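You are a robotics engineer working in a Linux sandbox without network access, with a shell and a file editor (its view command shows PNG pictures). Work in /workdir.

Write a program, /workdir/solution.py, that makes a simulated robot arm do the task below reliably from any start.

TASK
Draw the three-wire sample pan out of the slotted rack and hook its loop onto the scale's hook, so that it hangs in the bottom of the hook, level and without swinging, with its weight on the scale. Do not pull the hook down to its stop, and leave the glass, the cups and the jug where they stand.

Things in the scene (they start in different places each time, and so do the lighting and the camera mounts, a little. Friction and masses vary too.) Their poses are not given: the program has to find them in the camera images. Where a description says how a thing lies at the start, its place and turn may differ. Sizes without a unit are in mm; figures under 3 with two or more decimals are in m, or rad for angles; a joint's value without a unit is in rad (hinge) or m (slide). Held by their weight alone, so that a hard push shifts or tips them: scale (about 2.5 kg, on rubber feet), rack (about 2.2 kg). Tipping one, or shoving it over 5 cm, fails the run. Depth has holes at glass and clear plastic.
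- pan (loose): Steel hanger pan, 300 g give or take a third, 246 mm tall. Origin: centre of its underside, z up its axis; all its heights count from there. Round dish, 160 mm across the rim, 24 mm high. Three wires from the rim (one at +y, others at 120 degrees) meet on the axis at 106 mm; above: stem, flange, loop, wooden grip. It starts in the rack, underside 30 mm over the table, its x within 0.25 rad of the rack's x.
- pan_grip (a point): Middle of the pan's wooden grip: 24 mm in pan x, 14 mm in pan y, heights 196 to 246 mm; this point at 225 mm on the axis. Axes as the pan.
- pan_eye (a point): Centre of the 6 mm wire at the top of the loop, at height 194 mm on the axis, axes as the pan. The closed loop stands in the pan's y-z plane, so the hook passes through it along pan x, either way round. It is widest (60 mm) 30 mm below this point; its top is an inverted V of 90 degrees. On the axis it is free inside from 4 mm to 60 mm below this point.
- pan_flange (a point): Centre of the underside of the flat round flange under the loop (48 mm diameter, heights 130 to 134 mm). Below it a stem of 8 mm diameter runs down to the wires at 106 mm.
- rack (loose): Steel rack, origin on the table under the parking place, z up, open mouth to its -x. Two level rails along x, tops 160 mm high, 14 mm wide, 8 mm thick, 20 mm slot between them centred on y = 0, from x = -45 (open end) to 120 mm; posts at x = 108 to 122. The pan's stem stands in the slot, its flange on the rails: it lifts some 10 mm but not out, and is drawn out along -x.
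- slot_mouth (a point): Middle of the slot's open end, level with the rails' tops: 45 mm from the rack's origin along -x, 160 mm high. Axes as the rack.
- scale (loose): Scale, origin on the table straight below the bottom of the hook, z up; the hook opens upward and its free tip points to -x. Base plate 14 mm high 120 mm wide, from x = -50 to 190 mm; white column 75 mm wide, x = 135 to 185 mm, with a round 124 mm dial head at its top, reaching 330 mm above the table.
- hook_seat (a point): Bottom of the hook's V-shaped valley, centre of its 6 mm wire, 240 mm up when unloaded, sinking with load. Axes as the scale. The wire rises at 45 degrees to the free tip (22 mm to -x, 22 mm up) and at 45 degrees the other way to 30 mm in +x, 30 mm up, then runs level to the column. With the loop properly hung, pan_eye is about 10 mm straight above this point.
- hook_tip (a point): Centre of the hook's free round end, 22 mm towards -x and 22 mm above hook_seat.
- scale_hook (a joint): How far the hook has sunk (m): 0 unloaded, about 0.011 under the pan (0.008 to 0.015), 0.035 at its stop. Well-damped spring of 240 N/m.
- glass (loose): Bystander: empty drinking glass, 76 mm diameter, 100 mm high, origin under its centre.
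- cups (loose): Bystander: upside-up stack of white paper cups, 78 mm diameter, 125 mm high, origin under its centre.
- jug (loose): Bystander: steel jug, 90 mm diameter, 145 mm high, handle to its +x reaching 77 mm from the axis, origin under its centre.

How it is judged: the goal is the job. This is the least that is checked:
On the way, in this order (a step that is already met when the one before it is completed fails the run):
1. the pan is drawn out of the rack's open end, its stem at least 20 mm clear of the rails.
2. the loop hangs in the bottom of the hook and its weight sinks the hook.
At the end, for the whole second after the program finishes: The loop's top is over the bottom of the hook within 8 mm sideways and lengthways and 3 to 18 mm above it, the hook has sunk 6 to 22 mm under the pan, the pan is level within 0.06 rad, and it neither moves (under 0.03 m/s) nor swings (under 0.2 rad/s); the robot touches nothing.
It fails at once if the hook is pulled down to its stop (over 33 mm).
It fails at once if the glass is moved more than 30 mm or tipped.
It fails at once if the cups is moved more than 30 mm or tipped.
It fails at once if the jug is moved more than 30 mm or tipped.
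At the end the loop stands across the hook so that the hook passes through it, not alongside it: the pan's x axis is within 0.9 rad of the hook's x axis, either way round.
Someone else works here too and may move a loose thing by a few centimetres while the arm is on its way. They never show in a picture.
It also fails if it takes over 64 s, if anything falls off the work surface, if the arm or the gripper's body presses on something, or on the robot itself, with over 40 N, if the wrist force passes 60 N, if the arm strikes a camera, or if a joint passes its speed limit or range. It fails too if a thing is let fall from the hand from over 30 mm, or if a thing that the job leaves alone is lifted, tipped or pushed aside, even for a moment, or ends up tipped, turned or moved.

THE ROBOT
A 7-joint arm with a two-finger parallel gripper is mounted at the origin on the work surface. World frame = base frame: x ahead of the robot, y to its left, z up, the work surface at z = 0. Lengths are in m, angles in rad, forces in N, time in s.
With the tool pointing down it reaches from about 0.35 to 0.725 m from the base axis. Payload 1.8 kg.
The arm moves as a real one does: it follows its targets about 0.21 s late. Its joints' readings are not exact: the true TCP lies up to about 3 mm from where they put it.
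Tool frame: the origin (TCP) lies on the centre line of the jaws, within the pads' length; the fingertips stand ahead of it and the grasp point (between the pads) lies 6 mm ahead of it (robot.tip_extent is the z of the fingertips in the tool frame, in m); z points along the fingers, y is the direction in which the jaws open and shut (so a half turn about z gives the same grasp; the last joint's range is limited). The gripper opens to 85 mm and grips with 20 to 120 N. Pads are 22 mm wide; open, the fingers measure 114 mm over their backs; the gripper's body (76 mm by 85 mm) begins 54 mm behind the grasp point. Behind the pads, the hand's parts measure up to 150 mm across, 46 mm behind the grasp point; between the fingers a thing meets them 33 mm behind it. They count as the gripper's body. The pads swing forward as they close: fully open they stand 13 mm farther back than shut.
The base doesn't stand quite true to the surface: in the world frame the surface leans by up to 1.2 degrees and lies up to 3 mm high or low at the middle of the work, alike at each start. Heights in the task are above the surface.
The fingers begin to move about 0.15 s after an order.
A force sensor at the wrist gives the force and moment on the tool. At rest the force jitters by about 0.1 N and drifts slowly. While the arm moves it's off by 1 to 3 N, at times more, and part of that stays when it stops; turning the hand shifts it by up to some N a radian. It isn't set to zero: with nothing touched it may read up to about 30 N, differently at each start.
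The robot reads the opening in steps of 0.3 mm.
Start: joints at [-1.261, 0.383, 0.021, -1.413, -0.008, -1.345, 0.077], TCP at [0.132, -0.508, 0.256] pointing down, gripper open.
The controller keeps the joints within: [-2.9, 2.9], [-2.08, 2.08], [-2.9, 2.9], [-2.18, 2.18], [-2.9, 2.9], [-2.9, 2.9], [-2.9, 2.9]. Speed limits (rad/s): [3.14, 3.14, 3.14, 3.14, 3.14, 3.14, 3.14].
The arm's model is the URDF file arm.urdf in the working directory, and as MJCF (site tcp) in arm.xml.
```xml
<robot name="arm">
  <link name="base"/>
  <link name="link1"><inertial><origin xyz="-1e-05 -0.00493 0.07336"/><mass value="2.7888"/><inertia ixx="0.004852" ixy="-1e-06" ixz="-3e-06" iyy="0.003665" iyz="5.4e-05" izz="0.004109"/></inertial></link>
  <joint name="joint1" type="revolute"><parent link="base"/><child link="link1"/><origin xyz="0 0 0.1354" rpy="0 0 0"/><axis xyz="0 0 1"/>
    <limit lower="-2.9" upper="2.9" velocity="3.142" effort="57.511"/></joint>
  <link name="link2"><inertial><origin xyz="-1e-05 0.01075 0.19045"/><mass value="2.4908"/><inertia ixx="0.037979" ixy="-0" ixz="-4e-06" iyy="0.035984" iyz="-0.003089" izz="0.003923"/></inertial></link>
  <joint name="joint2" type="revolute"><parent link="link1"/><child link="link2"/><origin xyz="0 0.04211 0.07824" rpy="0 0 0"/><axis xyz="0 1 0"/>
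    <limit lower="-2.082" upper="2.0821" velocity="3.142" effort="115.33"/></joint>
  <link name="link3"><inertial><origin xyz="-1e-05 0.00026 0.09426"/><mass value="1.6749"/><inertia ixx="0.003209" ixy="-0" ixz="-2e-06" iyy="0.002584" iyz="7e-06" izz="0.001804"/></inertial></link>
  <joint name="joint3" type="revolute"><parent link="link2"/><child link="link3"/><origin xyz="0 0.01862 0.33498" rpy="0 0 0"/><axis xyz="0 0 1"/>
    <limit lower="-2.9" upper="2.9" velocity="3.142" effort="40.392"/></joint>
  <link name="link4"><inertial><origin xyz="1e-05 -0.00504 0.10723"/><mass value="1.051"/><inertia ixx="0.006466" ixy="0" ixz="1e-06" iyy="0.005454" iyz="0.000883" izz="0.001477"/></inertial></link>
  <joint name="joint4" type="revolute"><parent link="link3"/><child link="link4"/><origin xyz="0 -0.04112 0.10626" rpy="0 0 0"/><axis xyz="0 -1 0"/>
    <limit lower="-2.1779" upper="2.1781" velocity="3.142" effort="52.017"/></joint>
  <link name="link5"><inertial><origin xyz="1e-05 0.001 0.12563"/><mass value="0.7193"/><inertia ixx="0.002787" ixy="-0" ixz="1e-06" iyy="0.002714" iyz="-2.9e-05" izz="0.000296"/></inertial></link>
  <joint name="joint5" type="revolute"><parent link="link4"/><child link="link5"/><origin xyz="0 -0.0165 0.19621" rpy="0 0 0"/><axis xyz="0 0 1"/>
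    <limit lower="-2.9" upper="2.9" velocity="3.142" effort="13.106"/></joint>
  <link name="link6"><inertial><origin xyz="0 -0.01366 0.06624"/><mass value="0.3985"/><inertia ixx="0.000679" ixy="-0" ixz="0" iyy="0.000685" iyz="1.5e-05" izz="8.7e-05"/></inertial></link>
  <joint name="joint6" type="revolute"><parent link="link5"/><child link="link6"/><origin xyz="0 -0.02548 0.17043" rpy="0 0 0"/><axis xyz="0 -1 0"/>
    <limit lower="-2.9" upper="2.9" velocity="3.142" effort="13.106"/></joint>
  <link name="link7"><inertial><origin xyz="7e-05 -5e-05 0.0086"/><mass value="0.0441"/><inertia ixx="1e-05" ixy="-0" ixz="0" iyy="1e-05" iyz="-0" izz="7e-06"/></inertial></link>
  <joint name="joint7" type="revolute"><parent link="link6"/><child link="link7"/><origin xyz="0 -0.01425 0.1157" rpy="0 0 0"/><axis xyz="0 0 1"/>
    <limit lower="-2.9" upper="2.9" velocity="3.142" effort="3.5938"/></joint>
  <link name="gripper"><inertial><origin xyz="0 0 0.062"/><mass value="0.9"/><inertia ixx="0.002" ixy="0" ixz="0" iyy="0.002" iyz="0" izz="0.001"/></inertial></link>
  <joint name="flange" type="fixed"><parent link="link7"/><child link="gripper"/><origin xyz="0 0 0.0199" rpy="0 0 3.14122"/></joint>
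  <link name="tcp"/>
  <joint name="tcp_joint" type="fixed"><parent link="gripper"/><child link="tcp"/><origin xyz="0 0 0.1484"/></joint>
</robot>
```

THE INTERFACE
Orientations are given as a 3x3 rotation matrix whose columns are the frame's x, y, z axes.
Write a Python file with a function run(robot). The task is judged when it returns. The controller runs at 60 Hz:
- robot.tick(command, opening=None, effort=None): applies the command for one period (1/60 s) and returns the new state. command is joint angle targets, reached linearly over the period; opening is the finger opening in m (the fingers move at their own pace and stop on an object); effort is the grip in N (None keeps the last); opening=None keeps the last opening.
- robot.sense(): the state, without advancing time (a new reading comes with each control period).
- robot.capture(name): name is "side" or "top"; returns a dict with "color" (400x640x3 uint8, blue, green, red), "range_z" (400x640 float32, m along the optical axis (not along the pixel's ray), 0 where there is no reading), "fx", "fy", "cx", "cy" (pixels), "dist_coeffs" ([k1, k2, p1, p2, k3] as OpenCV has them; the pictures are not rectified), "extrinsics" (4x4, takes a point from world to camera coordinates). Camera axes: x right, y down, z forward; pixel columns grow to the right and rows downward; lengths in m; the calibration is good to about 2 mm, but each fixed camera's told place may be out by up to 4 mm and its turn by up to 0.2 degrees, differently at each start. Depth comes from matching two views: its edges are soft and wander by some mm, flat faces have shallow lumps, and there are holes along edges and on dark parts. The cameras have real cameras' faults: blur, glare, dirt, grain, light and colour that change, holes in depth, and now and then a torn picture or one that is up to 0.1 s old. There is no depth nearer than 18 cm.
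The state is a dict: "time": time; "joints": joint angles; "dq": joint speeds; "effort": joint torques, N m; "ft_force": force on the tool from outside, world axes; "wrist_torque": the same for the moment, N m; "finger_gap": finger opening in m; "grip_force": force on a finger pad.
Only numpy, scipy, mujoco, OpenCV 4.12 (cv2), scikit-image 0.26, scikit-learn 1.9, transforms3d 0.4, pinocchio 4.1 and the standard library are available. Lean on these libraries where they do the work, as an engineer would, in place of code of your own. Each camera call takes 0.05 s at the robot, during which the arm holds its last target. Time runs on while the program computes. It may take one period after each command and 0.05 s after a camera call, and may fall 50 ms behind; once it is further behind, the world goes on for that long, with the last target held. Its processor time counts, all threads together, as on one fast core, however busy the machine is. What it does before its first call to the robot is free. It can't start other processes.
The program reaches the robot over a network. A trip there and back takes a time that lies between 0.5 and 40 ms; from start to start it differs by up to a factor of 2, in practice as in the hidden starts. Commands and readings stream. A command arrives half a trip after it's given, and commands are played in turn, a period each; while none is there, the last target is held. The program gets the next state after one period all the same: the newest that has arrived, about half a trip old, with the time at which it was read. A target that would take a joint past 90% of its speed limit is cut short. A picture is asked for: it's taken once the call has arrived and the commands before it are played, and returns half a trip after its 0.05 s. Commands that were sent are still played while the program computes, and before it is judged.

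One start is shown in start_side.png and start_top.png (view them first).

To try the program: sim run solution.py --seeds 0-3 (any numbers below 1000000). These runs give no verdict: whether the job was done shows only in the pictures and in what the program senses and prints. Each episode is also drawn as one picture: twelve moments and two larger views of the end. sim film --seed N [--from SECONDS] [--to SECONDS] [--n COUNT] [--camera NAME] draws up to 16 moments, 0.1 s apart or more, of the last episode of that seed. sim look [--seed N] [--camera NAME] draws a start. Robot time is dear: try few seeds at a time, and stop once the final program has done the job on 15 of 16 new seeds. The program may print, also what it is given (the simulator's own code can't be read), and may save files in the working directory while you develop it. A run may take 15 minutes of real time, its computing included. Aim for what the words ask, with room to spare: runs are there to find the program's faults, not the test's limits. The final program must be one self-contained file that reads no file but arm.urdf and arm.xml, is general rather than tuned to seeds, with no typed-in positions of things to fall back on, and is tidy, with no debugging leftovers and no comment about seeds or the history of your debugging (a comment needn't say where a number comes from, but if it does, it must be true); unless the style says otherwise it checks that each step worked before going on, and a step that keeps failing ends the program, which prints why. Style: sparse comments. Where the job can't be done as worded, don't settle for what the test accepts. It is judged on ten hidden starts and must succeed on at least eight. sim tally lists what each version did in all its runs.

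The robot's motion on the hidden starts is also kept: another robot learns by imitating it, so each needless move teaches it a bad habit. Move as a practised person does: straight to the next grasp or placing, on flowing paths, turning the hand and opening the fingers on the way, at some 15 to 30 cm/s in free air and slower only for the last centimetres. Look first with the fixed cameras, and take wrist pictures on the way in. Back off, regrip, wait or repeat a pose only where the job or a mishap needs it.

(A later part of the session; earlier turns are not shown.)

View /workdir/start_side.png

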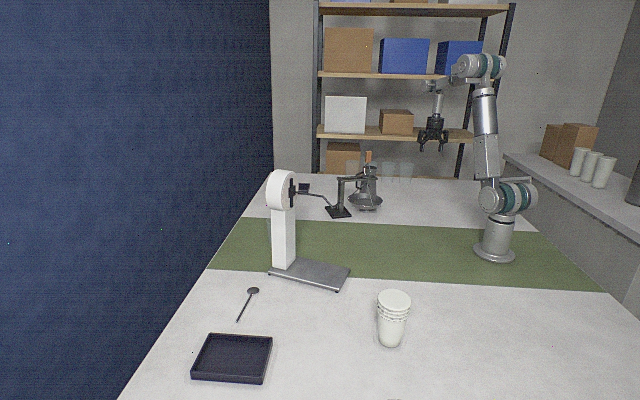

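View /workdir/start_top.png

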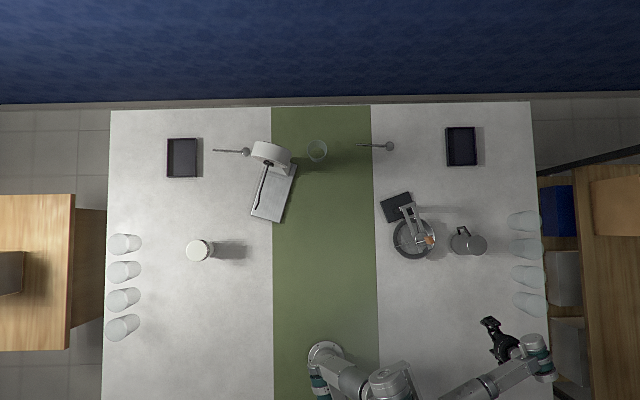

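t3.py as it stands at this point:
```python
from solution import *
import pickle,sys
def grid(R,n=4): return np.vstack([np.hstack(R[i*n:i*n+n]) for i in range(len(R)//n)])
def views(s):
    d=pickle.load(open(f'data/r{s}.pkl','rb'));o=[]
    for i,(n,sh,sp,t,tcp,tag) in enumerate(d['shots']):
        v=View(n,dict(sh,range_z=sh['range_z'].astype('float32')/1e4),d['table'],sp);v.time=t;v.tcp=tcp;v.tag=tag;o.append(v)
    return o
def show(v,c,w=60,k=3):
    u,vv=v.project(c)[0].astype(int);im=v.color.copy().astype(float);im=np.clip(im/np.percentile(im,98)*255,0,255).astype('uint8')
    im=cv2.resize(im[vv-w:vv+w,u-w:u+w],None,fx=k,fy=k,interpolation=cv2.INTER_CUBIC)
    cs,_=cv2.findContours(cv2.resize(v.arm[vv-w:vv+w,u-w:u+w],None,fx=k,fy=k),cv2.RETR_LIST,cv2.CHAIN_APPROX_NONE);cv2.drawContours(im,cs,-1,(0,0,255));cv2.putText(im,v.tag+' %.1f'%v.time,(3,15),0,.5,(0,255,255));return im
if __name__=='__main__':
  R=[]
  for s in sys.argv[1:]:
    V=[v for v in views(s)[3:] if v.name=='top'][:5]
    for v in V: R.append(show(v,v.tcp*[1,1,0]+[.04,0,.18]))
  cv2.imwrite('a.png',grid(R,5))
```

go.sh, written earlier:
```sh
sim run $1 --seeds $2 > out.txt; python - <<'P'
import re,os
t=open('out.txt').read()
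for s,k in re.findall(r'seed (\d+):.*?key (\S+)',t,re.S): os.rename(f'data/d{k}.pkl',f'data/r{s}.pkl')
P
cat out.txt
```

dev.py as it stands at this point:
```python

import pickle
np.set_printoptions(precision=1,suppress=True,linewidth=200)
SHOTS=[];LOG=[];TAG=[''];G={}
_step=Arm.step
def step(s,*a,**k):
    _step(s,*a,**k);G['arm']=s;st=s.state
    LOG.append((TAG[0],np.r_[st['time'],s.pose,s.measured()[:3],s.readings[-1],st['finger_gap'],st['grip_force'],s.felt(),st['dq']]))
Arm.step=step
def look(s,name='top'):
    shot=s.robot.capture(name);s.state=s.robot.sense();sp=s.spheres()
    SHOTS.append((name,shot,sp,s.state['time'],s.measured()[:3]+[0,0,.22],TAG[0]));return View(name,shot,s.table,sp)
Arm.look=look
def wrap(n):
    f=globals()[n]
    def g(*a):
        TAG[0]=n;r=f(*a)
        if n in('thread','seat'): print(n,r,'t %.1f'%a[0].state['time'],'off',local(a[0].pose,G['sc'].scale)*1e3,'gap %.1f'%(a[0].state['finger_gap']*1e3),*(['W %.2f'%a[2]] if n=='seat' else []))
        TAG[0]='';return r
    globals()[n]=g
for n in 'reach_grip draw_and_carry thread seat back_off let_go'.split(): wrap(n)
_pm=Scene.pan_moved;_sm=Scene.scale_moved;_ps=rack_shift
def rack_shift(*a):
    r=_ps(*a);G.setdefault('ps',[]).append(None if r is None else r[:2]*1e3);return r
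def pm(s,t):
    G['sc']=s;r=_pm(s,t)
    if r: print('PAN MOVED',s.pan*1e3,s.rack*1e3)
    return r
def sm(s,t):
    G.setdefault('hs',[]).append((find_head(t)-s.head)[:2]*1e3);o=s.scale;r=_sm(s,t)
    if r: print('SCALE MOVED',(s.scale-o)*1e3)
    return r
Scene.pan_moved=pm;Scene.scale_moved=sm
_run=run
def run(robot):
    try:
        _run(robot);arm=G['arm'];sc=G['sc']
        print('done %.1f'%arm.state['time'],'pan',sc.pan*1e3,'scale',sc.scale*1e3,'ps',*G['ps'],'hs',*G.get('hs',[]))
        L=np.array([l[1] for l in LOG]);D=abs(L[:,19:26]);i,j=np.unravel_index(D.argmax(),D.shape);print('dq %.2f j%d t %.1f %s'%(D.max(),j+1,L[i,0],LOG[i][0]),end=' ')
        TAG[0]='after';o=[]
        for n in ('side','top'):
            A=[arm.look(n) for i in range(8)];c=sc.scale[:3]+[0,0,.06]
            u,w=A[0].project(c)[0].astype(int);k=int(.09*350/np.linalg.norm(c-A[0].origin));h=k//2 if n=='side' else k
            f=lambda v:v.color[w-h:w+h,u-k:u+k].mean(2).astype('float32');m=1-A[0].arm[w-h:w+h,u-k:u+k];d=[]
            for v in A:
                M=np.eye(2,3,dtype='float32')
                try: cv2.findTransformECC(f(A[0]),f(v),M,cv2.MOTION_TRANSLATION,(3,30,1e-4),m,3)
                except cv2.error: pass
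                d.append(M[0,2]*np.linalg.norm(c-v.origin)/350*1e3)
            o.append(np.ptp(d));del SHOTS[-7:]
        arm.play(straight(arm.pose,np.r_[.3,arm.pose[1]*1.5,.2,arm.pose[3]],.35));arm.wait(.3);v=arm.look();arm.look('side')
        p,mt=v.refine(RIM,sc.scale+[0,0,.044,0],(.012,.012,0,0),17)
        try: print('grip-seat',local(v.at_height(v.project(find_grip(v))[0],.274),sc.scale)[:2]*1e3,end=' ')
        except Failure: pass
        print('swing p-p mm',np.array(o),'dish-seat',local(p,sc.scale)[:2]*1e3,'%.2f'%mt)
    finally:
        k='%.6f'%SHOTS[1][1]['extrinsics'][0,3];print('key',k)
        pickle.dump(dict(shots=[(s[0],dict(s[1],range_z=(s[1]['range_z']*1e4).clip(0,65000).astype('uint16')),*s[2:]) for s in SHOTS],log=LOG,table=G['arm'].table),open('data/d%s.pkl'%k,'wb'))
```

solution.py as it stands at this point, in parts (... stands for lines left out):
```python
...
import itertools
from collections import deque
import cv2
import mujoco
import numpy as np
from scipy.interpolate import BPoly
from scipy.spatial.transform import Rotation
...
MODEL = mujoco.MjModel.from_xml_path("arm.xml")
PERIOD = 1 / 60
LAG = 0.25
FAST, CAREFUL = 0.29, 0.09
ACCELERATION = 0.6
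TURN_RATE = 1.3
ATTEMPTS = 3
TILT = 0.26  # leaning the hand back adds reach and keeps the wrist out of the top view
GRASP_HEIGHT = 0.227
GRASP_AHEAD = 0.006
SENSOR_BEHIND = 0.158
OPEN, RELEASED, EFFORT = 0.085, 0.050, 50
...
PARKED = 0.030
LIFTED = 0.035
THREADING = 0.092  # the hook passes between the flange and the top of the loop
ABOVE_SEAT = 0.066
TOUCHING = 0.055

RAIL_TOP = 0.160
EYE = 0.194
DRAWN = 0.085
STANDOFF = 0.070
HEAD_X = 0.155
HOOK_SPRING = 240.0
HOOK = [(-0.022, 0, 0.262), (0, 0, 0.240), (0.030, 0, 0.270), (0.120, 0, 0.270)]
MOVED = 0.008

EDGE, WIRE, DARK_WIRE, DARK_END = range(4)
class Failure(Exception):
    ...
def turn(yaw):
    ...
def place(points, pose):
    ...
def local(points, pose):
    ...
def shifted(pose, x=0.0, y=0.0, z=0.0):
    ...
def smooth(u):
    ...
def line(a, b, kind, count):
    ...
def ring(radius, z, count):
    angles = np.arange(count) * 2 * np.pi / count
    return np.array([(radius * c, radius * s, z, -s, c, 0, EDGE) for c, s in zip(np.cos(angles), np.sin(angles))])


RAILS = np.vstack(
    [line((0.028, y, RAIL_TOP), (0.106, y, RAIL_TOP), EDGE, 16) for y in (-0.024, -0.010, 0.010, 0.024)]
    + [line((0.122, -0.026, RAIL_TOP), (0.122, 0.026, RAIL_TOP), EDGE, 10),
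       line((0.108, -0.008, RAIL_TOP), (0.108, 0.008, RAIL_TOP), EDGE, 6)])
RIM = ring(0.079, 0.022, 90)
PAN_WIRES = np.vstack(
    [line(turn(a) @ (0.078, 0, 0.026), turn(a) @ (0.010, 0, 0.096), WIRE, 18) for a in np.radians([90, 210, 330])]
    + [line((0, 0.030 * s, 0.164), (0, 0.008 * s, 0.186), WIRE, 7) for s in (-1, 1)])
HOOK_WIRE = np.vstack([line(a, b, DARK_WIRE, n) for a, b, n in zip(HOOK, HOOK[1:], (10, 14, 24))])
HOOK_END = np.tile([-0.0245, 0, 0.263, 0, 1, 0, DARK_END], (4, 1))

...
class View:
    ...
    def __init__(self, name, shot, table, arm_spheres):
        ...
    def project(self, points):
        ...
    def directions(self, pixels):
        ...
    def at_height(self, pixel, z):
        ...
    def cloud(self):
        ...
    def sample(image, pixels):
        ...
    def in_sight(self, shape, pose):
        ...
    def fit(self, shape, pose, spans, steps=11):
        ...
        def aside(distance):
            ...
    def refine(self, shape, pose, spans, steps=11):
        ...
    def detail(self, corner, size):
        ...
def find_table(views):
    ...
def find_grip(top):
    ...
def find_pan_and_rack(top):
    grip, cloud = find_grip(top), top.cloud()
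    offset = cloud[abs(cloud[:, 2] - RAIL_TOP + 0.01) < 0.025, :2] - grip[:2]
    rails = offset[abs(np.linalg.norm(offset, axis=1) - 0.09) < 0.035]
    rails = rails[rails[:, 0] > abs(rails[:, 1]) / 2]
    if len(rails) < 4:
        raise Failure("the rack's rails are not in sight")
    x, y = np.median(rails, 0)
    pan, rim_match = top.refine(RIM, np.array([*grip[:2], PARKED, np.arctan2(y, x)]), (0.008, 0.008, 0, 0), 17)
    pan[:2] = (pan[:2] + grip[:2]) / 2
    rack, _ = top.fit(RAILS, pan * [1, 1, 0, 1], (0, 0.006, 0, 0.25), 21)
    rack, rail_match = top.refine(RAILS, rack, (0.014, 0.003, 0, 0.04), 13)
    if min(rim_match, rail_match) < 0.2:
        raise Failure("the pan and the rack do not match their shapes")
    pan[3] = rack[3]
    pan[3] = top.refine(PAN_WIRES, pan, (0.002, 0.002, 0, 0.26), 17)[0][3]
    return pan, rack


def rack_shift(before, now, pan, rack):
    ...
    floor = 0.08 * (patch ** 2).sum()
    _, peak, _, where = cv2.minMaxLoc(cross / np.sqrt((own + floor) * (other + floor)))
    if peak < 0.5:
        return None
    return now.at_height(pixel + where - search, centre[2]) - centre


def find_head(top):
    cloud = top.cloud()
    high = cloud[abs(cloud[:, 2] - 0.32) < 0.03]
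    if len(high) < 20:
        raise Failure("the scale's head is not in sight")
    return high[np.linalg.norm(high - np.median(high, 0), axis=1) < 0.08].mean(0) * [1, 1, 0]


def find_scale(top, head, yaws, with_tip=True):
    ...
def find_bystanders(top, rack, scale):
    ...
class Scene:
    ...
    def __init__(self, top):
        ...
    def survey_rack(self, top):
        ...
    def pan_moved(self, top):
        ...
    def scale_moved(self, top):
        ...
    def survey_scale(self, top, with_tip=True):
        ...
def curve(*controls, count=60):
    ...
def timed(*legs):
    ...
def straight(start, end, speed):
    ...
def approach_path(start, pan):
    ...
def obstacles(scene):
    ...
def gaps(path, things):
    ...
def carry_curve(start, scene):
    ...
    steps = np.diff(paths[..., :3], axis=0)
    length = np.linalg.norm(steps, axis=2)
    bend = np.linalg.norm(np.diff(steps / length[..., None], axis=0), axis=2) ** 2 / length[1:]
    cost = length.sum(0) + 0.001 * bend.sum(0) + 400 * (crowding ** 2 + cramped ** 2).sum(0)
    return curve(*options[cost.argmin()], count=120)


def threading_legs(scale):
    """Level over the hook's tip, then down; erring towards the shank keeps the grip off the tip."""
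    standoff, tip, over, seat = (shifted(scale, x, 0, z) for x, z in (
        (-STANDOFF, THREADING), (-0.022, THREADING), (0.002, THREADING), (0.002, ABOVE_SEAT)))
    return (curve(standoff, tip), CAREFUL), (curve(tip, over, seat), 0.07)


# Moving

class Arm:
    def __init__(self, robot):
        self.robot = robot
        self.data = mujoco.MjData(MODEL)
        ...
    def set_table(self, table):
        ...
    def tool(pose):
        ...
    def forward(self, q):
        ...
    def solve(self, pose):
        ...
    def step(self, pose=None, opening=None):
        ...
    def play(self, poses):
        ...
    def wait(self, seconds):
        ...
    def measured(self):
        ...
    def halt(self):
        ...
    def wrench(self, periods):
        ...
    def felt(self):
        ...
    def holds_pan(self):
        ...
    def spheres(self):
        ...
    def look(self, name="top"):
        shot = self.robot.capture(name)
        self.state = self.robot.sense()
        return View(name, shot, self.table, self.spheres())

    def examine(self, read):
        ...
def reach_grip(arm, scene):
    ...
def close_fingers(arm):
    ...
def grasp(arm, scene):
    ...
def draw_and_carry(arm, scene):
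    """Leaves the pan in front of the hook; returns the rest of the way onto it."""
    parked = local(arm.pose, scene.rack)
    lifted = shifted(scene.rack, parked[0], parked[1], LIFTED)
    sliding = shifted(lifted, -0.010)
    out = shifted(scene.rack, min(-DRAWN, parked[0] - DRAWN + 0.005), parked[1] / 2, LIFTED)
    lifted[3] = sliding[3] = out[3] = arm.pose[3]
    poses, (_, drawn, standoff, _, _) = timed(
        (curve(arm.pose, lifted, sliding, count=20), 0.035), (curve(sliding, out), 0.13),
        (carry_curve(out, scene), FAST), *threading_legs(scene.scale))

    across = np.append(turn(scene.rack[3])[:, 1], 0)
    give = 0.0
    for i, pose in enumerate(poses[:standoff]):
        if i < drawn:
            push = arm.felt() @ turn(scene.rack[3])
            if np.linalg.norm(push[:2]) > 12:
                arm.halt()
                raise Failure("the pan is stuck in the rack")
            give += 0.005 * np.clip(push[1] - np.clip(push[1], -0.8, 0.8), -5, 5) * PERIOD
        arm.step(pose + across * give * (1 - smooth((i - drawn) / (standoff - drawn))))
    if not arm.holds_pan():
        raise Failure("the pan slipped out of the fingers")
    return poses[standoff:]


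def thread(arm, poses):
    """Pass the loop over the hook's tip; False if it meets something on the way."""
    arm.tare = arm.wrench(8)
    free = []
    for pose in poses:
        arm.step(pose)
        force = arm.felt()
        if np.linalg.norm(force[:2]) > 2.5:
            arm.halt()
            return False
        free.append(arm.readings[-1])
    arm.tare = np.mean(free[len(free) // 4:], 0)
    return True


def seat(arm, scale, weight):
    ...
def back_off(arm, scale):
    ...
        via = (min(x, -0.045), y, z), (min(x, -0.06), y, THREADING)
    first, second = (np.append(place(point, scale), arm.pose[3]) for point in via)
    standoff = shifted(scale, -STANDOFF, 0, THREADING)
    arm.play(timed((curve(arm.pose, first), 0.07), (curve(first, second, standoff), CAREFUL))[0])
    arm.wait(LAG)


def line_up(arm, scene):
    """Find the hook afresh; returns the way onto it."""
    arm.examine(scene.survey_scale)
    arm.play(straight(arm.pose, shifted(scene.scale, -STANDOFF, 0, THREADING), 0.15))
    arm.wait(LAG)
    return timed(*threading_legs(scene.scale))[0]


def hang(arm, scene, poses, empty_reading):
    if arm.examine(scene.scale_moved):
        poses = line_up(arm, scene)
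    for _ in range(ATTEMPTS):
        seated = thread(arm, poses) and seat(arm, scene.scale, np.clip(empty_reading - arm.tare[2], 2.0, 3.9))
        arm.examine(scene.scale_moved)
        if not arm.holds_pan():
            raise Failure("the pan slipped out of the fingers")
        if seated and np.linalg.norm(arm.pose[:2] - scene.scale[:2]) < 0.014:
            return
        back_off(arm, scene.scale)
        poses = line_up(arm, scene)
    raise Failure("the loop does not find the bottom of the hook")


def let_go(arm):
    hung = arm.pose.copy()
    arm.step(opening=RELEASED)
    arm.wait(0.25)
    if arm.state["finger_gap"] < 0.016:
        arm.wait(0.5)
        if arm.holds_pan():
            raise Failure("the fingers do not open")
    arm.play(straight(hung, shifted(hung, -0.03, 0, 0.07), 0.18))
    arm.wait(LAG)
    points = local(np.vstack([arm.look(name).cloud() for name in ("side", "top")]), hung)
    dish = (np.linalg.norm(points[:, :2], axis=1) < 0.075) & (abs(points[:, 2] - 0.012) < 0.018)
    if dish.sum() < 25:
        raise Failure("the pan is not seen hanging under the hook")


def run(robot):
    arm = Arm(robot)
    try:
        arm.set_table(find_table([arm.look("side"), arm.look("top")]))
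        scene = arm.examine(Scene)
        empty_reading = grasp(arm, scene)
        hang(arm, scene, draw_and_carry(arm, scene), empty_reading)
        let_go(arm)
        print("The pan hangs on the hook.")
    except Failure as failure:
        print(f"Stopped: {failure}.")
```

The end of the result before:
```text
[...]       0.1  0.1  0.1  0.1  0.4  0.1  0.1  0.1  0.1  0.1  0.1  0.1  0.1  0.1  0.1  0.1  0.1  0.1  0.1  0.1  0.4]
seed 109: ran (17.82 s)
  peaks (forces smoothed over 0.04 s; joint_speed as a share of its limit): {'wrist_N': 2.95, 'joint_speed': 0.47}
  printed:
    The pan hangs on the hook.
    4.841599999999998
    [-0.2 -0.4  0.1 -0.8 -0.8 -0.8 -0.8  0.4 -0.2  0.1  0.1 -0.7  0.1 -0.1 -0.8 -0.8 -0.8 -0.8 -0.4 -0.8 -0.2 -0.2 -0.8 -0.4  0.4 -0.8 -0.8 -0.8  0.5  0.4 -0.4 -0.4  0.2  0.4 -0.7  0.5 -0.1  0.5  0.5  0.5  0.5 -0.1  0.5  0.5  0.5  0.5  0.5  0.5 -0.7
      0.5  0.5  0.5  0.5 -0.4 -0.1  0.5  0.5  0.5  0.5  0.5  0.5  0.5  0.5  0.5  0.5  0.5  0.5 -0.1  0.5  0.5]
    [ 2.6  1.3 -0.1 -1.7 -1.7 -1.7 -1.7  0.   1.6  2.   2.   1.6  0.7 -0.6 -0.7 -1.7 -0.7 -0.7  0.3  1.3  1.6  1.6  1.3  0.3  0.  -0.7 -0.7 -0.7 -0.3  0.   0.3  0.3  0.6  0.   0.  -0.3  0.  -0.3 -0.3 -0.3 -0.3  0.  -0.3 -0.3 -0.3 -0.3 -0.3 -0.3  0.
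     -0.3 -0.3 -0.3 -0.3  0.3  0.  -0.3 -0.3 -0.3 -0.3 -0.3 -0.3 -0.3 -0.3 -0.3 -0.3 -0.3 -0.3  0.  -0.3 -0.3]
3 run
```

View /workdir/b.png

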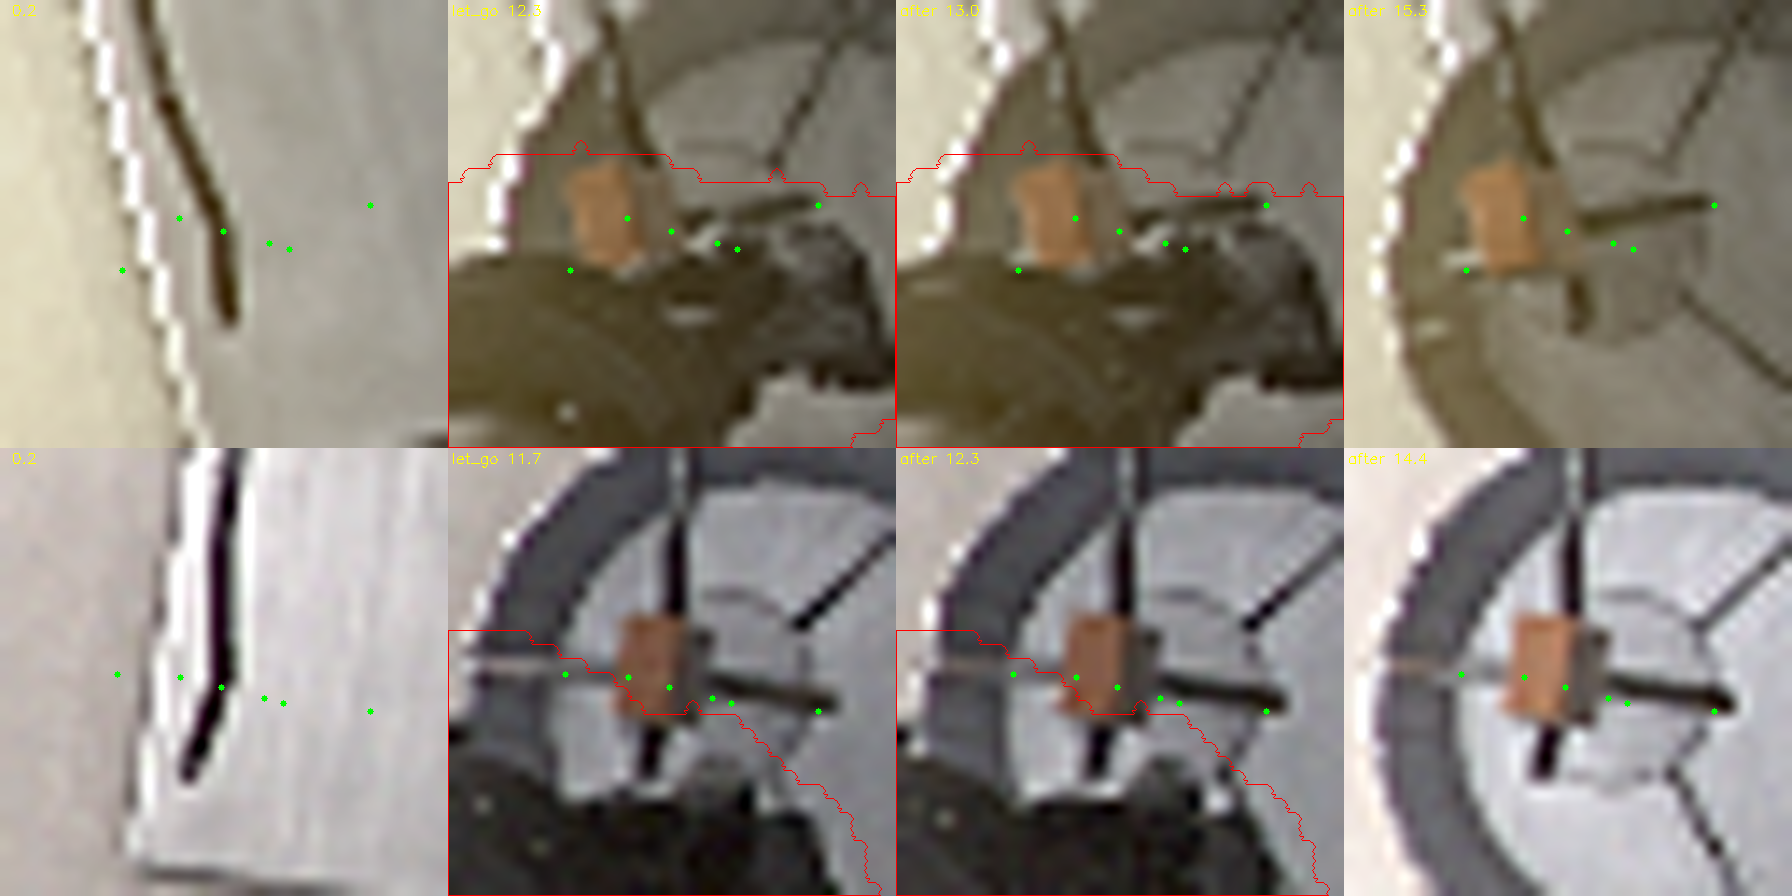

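```bash
cd /workdir; cat > t6.py <<'E'
from t3 import *
np.set_printoptions(precision=1,suppress=True,linewidth=220)
D=[]
for s in [13]+list(range(100,111)):
    V=views(s);T=[v for v in V if v.name=='top'];f=T[-1]
    sc=Scene(V[2]).scale
    if s==13: sc=np.array([.5544,.1422,0,-.172])
    seat=[v for v in T if v.tag==''][-1];lg=[v for v in T if v.tag=='let_go'][0]
    D.append((s,sc,f,f.arm.copy(),seat,lg))
print('y',np.array([d[1][1] for d in D])*1e3)
for name,sh in [('r%.4f'%r,ring(r,.022,90)) for r in (.077,.078,.079,.080)]+[('in%.3f'%r,ring(r,.003,90)) for r in (.056,.058,.06,.062)]+[('wires',PAN_WIRES)]:
    A=[]
    for s,sc,f,m0,seat,lg in D:
        p=sc+[0,0,.044,0];r=[]
        for m in (m0,lg.arm):
            f.arm=m;q,mt=f.refine(sh,p,(.008,.008,0,0),17);r+=[local(q,p)[1]*1e3,mt*100]
        A.append(r+[f.in_sight(sh,p).mean()*100])
    A=np.array(A);print(name,'full',A[:,0],A[:,1].mean().round(),'\n      part',A[:,2],A[:,2].std().round(1))
print(A[:,4])
E
python t6.py
```

```text
y [ 142.2 -231.5  248.7 -278.3  205.7 -213.4 -159.6  165.3 -352.6 -297.2  211.5  248. ]
r0.0770 full [-2.  -2.4 -1.2 -0.  -0.6 -2.4 -2.  -0.6 -1.   1.6  3.  -1. ] 51.0 
      part [-2.4 -2.6 -2.4  0.6 -1.6 -2.  -1.  -1.  -1.4  1.4 -3.  -1.4] 1.2
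r0.0780 full [-1.6 -2.  -1.4  0.2 -0.4 -2.4 -2.4 -0.6 -1.6 -2.  -0.6 -0.6] 52.0 
      part [-2.  -3.  -1.2 -0.6 -0.6 -3.  -2.4 -0.6 -1.6 -1.8 -2.  -1. ] 0.8
r0.0790 full [-2.   0.6 -1.4 -0.4 -0.6  3.4 -2.2 -0.  -2.  -2.  -0.6 -0. ] 50.0 
      part [-1.4 -3.  -0.6 -2.   0.4 -4.4 -3.4  0.4 -2.  -2.6 -1.  -0. ] 1.5
r0.0800 full [-1.6  1.  -1.   0.  -0.6  0.4 -0.4 -0.  -1.4 -1.6 -0.6 -0. ] 46.0 
      part [-1.  -3.   0.2 -3.   1.  -5.4 -4.2  1.  -2.  -3.8 -0.6  1. ] 2.1
in0.056 full [ 2.  -0.6  0.   2.2  0.6  3.4  3.4 -2.4  0.4  2.6 -6.  -4.2] 36.0 
      part [-2.   1.  -5.4  3.4 -3.8  2.8  2.6 -2.8  0.2  2.2 -5.6 -4. ] 3.2
in0.058 full [ 1.  -0.  -1.6  0.4  2.  -0.4  0.4  0.6 -1.6 -0.4  3.  -0.8] 46.0 
      part [ 0.   0.4 -2.6  0.6 -3.6  0.4  0.2 -0.8 -1.4 -0.  -3.6 -1.8] 1.5
in0.060 full [-1.  -0.6 -0.6 -2.  -1.  -2.4 -2.   1.  -2.6 -2.  -0.   1. ] 50.0 
      part [-1.  -1.4 -0.6 -1.6 -1.4 -2.  -1.6  1.  -4.6 -2.4 -0.2  1. ] 1.4
in0.062 full [-1.  -0.2 -0.  -1.6  0.6 -2.4 -2.   1.4 -6.  -3.4  0.4  1. ] 42.0 
      part [ 0.4 -3.2  1.4 -4.   0.6 -3.6 -3.6  3.  -5.6 -3.4  1.   2.4] 2.8
wires full [-0.2 -2.8 -1.   0.2  0.6  0.2 -1.   0.6  0.8  0.4 -0.4  0.6] 44.0 
      part [-0.  -4.6 -0.6  0.4  0.6  0.2  2.4 -1.2 -0.8 -0.8  0.4  0.4] 1.6
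[36.8 63.2 39.7 22.1 30.9 25.  41.2 41.2 79.4 75.  54.4 58.8]
```

```bash
cd /workdir; python - <<'E'
t=open('solution.py').read()
def rep(a,b):
    global t
    assert t.count(a)==1,a
    t=t.replace(a,b)
def span(a,b,new):
    global t
    t=t[:t.index(a)]+new+t[t.index(b):]
rep("RIM = ring(0.079, 0.022, 90)","DISH = np.vstack([ring(0.0778, 0.022, 80), ring(0.0595, 0.003, 50)])")
rep("pan, rim_match = top.refine(RIM,","pan, dish_match = top.refine(DISH,")
rep("    pan[:2] = (pan[:2] + grip[:2]) / 2\n","    pan[:2] = 0.75 * pan[:2] + 0.25 * grip[:2]\n")
rep("min(rim_match,","min(dish_match,")
rep("STANDOFF = 0.070","STANDOFF = 0.075\nSIGHTING = 0.054")
rep('''def find_head(top):''','''def find_dish(top, expected, span):
    """The pose of a pan known to be near, or None if too little of it shows."""
    shape = np.vstack([DISH, PAN_WIRES])
    pose, match = top.refine(shape, expected, (span, span, 0, 0), 19)
    return pose if match > 0.25 and top.in_sight(DISH, pose).mean() > 0.15 else None


def find_head(top):''')
span("def threading_legs(","# Moving",'''def threading_legs(scale):
    """Level over the hook's tip, then down; erring towards the shank keeps the grip off the tip."""
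    standoff, sighting, tip, over, seat = (shifted(scale, x, 0, z) for x, z in (
        (-STANDOFF, THREADING), (-SIGHTING, THREADING), (-0.022, THREADING), (0.002, THREADING), (0.002, ABOVE_SEAT)))
    return (curve(standoff, sighting), CAREFUL), (curve(sighting, tip), CAREFUL), (curve(tip, over, seat), 0.07)


''')
rep("poses, (_, drawn, standoff, _, _) = timed(","poses, (_, drawn, standoff, sighting, _, _) = timed(")
rep("enumerate(poses[:standoff])","enumerate(poses[:sighting])")
rep("    return poses[standoff:]","    return poses[sighting:]")
span("def thread(","def seat(",'''def thread(arm, scene, poses):
    """Sight the pan against the hook and pass the loop over the tip; False if something is in the way."""
    def sight(top):
        held = arm.measured()
        return scene.scale_moved(top), held, find_dish(top, held, 0.013)

    moved, held, seen = arm.examine(sight)
    if moved:
        return False
    aside = 0.0 if seen is None else (local(seen, scene.scale) - local(held, scene.scale))[1]
    correction = np.append(-aside * turn(scene.scale[3])[:, 1], 0)
    arm.tare = arm.wrench(20)
    for i, pose in enumerate(poses):
        arm.step(pose + correction * smooth(i * PERIOD / 0.3))
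        if np.linalg.norm(arm.felt()[:2]) > 3:
            arm.halt()
            return False
    arm.tare = arm.wrench(40)
    return True


''')
span("def line_up(","def run(",'''def line_up(arm, scene):
    """Find the hook afresh and start towards it; returns the rest of the way onto it."""
    arm.examine(scene.survey_scale)
    legs = threading_legs(scene.scale)
    poses, (_, sighting, _, _) = timed((curve(arm.pose, legs[0][0][0]), CAREFUL), *legs)
    arm.play(poses[:sighting])
    return poses[sighting:]


def hang(arm, scene, poses, empty_reading):
    for attempt in range(ATTEMPTS + 1):
        if attempt:
            back_off(arm, scene.scale)
            poses = line_up(arm, scene)
        seated = thread(arm, scene, poses) and seat(arm, scene.scale, np.clip(empty_reading - arm.tare[2], 2.0, 3.9))
        arm.examine(scene.scale_moved)
        if not arm.holds_pan():
            raise Failure("the pan slipped out of the fingers")
        x, y, _ = local(arm.pose, scene.scale)
        if seated and abs(x) < 0.012 and abs(y) < 0.016:
            return
    raise Failure("the loop does not find the bottom of the hook")


def let_go(arm):
    arm.step(opening=RELEASED)
    for _ in range(round(1 / PERIOD)):
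        arm.step()
        if arm.state["finger_gap"] > 0.022:
            arm.play(straight(arm.pose, shifted(arm.pose, -0.03, 0, 0.07), 0.18))
            return
    raise Failure("the fingers do not open")


def watch_settle(arm, hung):
    """Check that the dish hangs in the air, and watch it for most of a swing until it is still."""
    points = local(np.vstack([arm.look(name).cloud() for name in ("side", "top")]), hung)
    dish = (np.linalg.norm(points[:, :2], axis=1) < 0.075) & (abs(points[:, 2] - 0.012) < 0.018)
    if dish.sum() < 25:
        raise Failure("the pan is not seen hanging under the hook")
    track = deque(maxlen=8)
    deadline = arm.state["time"] + 10
    while arm.state["time"] < deadline:
        seen = find_dish(arm.look(), hung, 0.015)
        track.append((hung if seen is None else seen)[:2])
        if len(track) == track.maxlen and np.ptp(track, axis=0).max() < 0.0035:
            return
    raise Failure("the pan keeps swinging")


''')
rep("        let_go(arm)\n","        hung = np.append(scene.scale[:2], arm.pose[2:])\n        let_go(arm)\n        watch_settle(arm, hung)\n")
open('solution.py','w').write(t)
t=open('dev.py').read()
t=t.replace("v.refine(RIM,","v.refine(np.vstack([DISH,PAN_WIRES]),").replace("back_off let_go'","back_off let_go watch_settle'")
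t=t.replace("def pm(s,t):","""_fd=find_dish
def find_dish(top,e,sp):
    r=_fd(top,e,sp)
    if TAG[0]=='thread': print('sight',None if r is None else local(r,e)[:2]*1e3,'vis %.2f'%top.in_sight(DISH,e).mean(),end=' ')
    else: G.setdefault('tr',[]).append([np.nan]*2 if r is None else local(r,e)[:2]*1e3)
    return r
def pm(s,t):""")
a=t.index("        TAG[0]='after';o=[]");b=t.index("        arm.play(straight(arm.pose,np.r_")
t=t[:a]+"        TAG[0]='after';o=np.ptp(G['tr'][:8],axis=0) if 'tr' in G else 0;print('n',len(G.get('tr',[])),end=' ')\n"+t[b:]
t=t.replace("    SHOTS.append(","    if TAG[0]!='watch_settle' or SHOTS[-3][5]!=TAG[0]: SHOTS.append(").replace("TAG[0]));return View","TAG[0]))\n    return View")
open('dev.py','w').write(t)
E
OMP_NUM_THREADS=1 python t4.py; cat solution.py dev.py > e2.py; bash go.sh e2.py 1,102,103,105,109,14,100,2
```

```text
0 [139. 145. 145. 334. 340. 340.   2. -10.  -9.  -1.  -1.  -1.] ms [31.  4.] gaps [15. 19. 94. 92.] 239 246 q4 [-183. -107.   85.] 30
1 [ -53.  -57.  -57. -163. -141. -155.  -13.  -14.  -13.   -0.   -0.   -0.] ms [30.  4.] gaps [15. 19. 58. 92.] 194 247 q4 [-159.  -92.   71.] 37
2 [-327. -328. -327. -359. -361. -360.   -3.   -3.   -3.   -3.   -3.   -3.] ms [30.  4.] gaps [ 15.  19. 153.  92.] 233 235 q4 [-191. -123.  116.] 32
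3 [-229. -238. -236. -275. -284. -282.  -11.  -12.  -12.   -1.   -2.   -2.] ms [30.  4.] gaps [15. 19. 72. 92.] 168 273 q4 [-174.  -97.   71.] 27
4 [-253. -250. -256. -259. -270. -243.   -5.   -5.   -5.   -2.   -2.   -3.] ms [30.  4.] gaps [15. 19. 84. 92.] 242 271 q4 [-193. -103.  116.] 29
5 [-315. -312. -333. -361. -357. -352.    5.    5.    5.   -1.   -0.   -1.] ms [31.  4.] gaps [ 15.  19. 135.  92.] 170 255 q4 [-170. -110.   69.] 32
6 [-109. -113. -118. -356. -340. -346.  -11.  -10.  -11.   -3.   -3.   -4.] ms [31.  4.] gaps [ 15.  19. 144.  92.] 246 256 q4 [-190. -120.  108.] 24
7 [223. 219. 227. 106.  89.  97.  -5.  -5.  -4.  -3.  -3.  -3.] ms [31.  4.] gaps [ 15.  19. 169.  92.] 178 257 q4 [-196. -120.  154.] 28
8 [-115. -115. -116. -278. -277. -278.   -6.   -6.   -5.   -5.   -5.   -5.] ms [31.  4.] gaps [ 15.  19. 149.  92.] 227 249 q4 [-197. -140.  148.] 29
9 [314. 301. 272.  28.  15.  38.  -6.  -7.  -6.   1.   0.  -2.] ms [31.  4.] gaps [15. 19. 31. 92.] 157 292 q4 [-184.  -93.   99.] 32
10 [215. 217. 221. 267. 269. 273.   2.   2.   2.  -2.  -2.  -2.] ms [30.  4.] gaps [15. 19. 89. 92.] 233 249 q4 [-177. -114.   77.] 29
11 [-283. -294. -283. -186. -184. -185.   -3.   -3.   -3.   -4.   -5.   -4.] ms [31.  4.] gaps [15. 19. 94. 92.] 243 243 q4 [-199. -141.  137.] 31
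12 [-280. -277. -272. -443. -440. -467.   -1.   -1.   -1.   -2.   -2.   -2.] ms [33.  4.] gaps [ 15.  19. 155.  92.] 175 228 q4 [-196. -107.   90.] 33
13 [-342. -349. -353. -570. -564. -568.    1.    3.    2.    1.   -4.    0.] ms [32.  4.] gaps [ 15.  19. 191.  92.] 192 235 q4 [-178. -115.   73.] 30
14 [148. 149. 156. 226. 214. 208.  -5.  -5.  -5.   2.   1.  -1.] ms [31.  4.] gaps [ 15.  19. 245.  92.] 198 219 q4 [-158.  -98.   63.] 28
15 [-106. -120. -113.  -87.  -87.  -81.    1.   -0.    0.   -0.   -1.   -0.] ms [32.  4.] gaps [ 15.  19. 170.  92.] 243 250 q4 [-181.  -99.   85.] 28
seed 1: ran (16.32 s)
  peaks : {'wrist_N': 4.12, 'joint_speed': 0.21}
    sight [-3.5 10.3] vis 0.68 thread True t 9.2 off [  2.  -10.3  66. ] gap 13.4
    seat True t 11.3 off [ 1.2 -8.1 50. ] gap 13.4 W 3.15
    The pan hangs on the hook.
    done 13.1 pan [ 677.1 -191.5   30.  -163.1] scale [597.  305.2   0.  306. ] ps [0. 0.] [0. 0.] hs [1.8 0.1] [ 1.5 -0.8]
    dq 0.65 j4 t 2.7 reach_grip n 8 grip-seat [ 6.9 -1.9] swing p-p mm [0.9 1.8] dish-seat [3.6 0.9] 0.38
seed 102: ran (16.53 s)
  peaks : {'wrist_N': 3.95, 'joint_speed': 0.3}
    sight [-6.6  2.2] vis 0.53 thread True t 10.3 off [ 2.  -2.2 66. ] gap 13.4
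    seat True t 11.3 off [ 2.  -2.2 50.9] gap 13.4 W 2.90
    The pan hangs on the hook.
    done 13.1 pan [603.3 246.7  30.  191.3] scale [ 661.5 -278.3    0.  -142. ] ps [0. 0.] [0. 0.] hs [-0.  -1.9] [ 0.7 -1.2]
    dq 0.94 j1 t 2.2 reach_grip n 8 grip-seat [0.7 3.9] swing p-p mm [0.8 1.7] dish-seat [ 2.1 -0.6] 0.44
seed 103: ran (14.9 s)
  peaks : {'wrist_N': 3.33, 'joint_speed': 0.34}
    sight [-7.9  8. ] vis 0.64 thread True t 8.5 off [ 2. -8. 66.] gap 13.4
    seat True t 9.8 off [ 1.1 -7.  46.9] gap 13.4 W 2.24
    The pan hangs on the hook.
    done 11.8 pan [ 441.5 -225.8   30.    79.7] scale [560.6 205.7   0.  244. ] ps [0. 0.] [0. 0.] hs [ 0.1 -0.3] [-0.   0.7]
    dq 1.05 j7 t 6.4 draw_and_carry n 8 grip-seat [5.  4.5] swing p-p mm [0. 0.] dish-seat [-0.  -1.2] 0.44
seed 105: ran (16.96 s)
  peaks : {'wrist_N': 3.35, 'joint_speed': 0.5}
    sight [-8.7  1.4] vis 0.45 thread True t 10.1 off [ 2.  -1.4 66. ] gap 13.4
    seat True t 12.0 off [-0.2 -7.3 53.7] gap 13.4 W 2.66
    The pan hangs on the hook.
    done 13.8 pan [ 549.4  264.6   30.  -115.3] scale [ 595.3 -159.6    0.    -6. ] ps [ 0. -0.] [ 0. -0.] hs [ 1.2 -0.3] [1.9 0.1]
    dq 1.57 j7 t 8.2 draw_and_carry n 8 grip-seat [-0.6  3.6] swing p-p mm [0.  3.3] dish-seat [-0.6 -0.9] 0.42
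seed 109: ran (14.95 s)
  peaks : {'wrist_N': 2.95, 'joint_speed': 0.45}
    sight [-8.7 -5. ] vis 0.69 thread True t 8.7 off [ 2.  5. 66.] gap 13.4
    seat True t 10.2 off [ 3.3  5.1 53.7] gap 13.4 W 2.77
    The pan hangs on the hook.
    done 11.9 pan [ 511.2 -216.3   30.   112.7] scale [ 537.6  211.5    0.  -124. ] ps [-0. -0.] [-0. -0.] hs [ 0.7 -1.1] [ 1.7 -0.8]
    dq 1.41 j7 t 6.6 draw_and_carry n 8 grip-seat [3.1 3. ] swing p-p mm [0.7 0.8] dish-seat [ 2.4 -1.5] 0.52
seed 14: ran (15.47 s)
  peaks : {'wrist_N': 3.26, 'joint_speed': 0.29}
    sight [-8.7  5.1] vis 0.55 thread True t 8.8 off [ 2.  -5.1 66. ] gap 13.4
    seat True t 10.3 off [ 5.3 -5.1 52. ] gap 13.4 W 2.36
    The pan hangs on the hook.
    done 12.1 pan [ 666.  -143.9   30.   210.1] scale [657.2 165.2   0.  250. ] ps [ 0. -0.] [ 0. -0.] hs [ 2.  -1.9] [0.7 0.3]
    dq 0.92 j7 t 6.7 draw_and_carry n 8 grip-seat [5.1 1.2] swing p-p mm [1.5 1.5] dish-seat [3. 0.] 0.54
seed 100: ran (16.73 s)
  peaks : {'wrist_N': 4.56, 'joint_speed': 0.27}
    sight [-2.2 -7.2] vis 0.62 thread True t 9.5 off [ 2.   7.2 66. ] gap 13.4
    seat True t 12.0 off [-1.7  6.7 46.1] gap 13.4 W 3.13
    The pan hangs on the hook.
    done 13.8 pan [652.5 141.   30.  354. ] scale [ 500.4 -231.5    0.  -318. ] ps [-0.  0.] [-0.  0.] hs [ 0.1 -2.2] [-0.3 -0.9]
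    dq 0.85 j1 t 1.6 reach_grip n 8 grip-seat [0.8 3.2] swing p-p mm [1.7 1.7] dish-seat [ 1.5 -2.1] 0.42
seed 2: ran (17.98 s)
  peaks : {'wrist_N': 4.6, 'joint_speed': 0.49}
    sight [-7.1  0.7] vis 0.41 thread True t 9.6 off [ 2.  -0.6 66. ] gap 13.4
    seat True t 10.9 off [-0.9 -0.7 46.2] gap 13.4 W 3.90
    The pan hangs on the hook.
    done 14.8 pan [ 511.9  185.3   30.  -358.4] scale [ 601.6 -171.1    0.  -284. ] ps [ 0. -0.] [ 0. -0.] hs [0.  0.6] [-0.1  0.6]
    dq 1.53 j7 t 7.6 draw_and_carry n 36 grip-seat [1.4 3. ] swing p-p mm [2.3 3.8] dish-seat [-0.   2.7] 0.37
8 run
```

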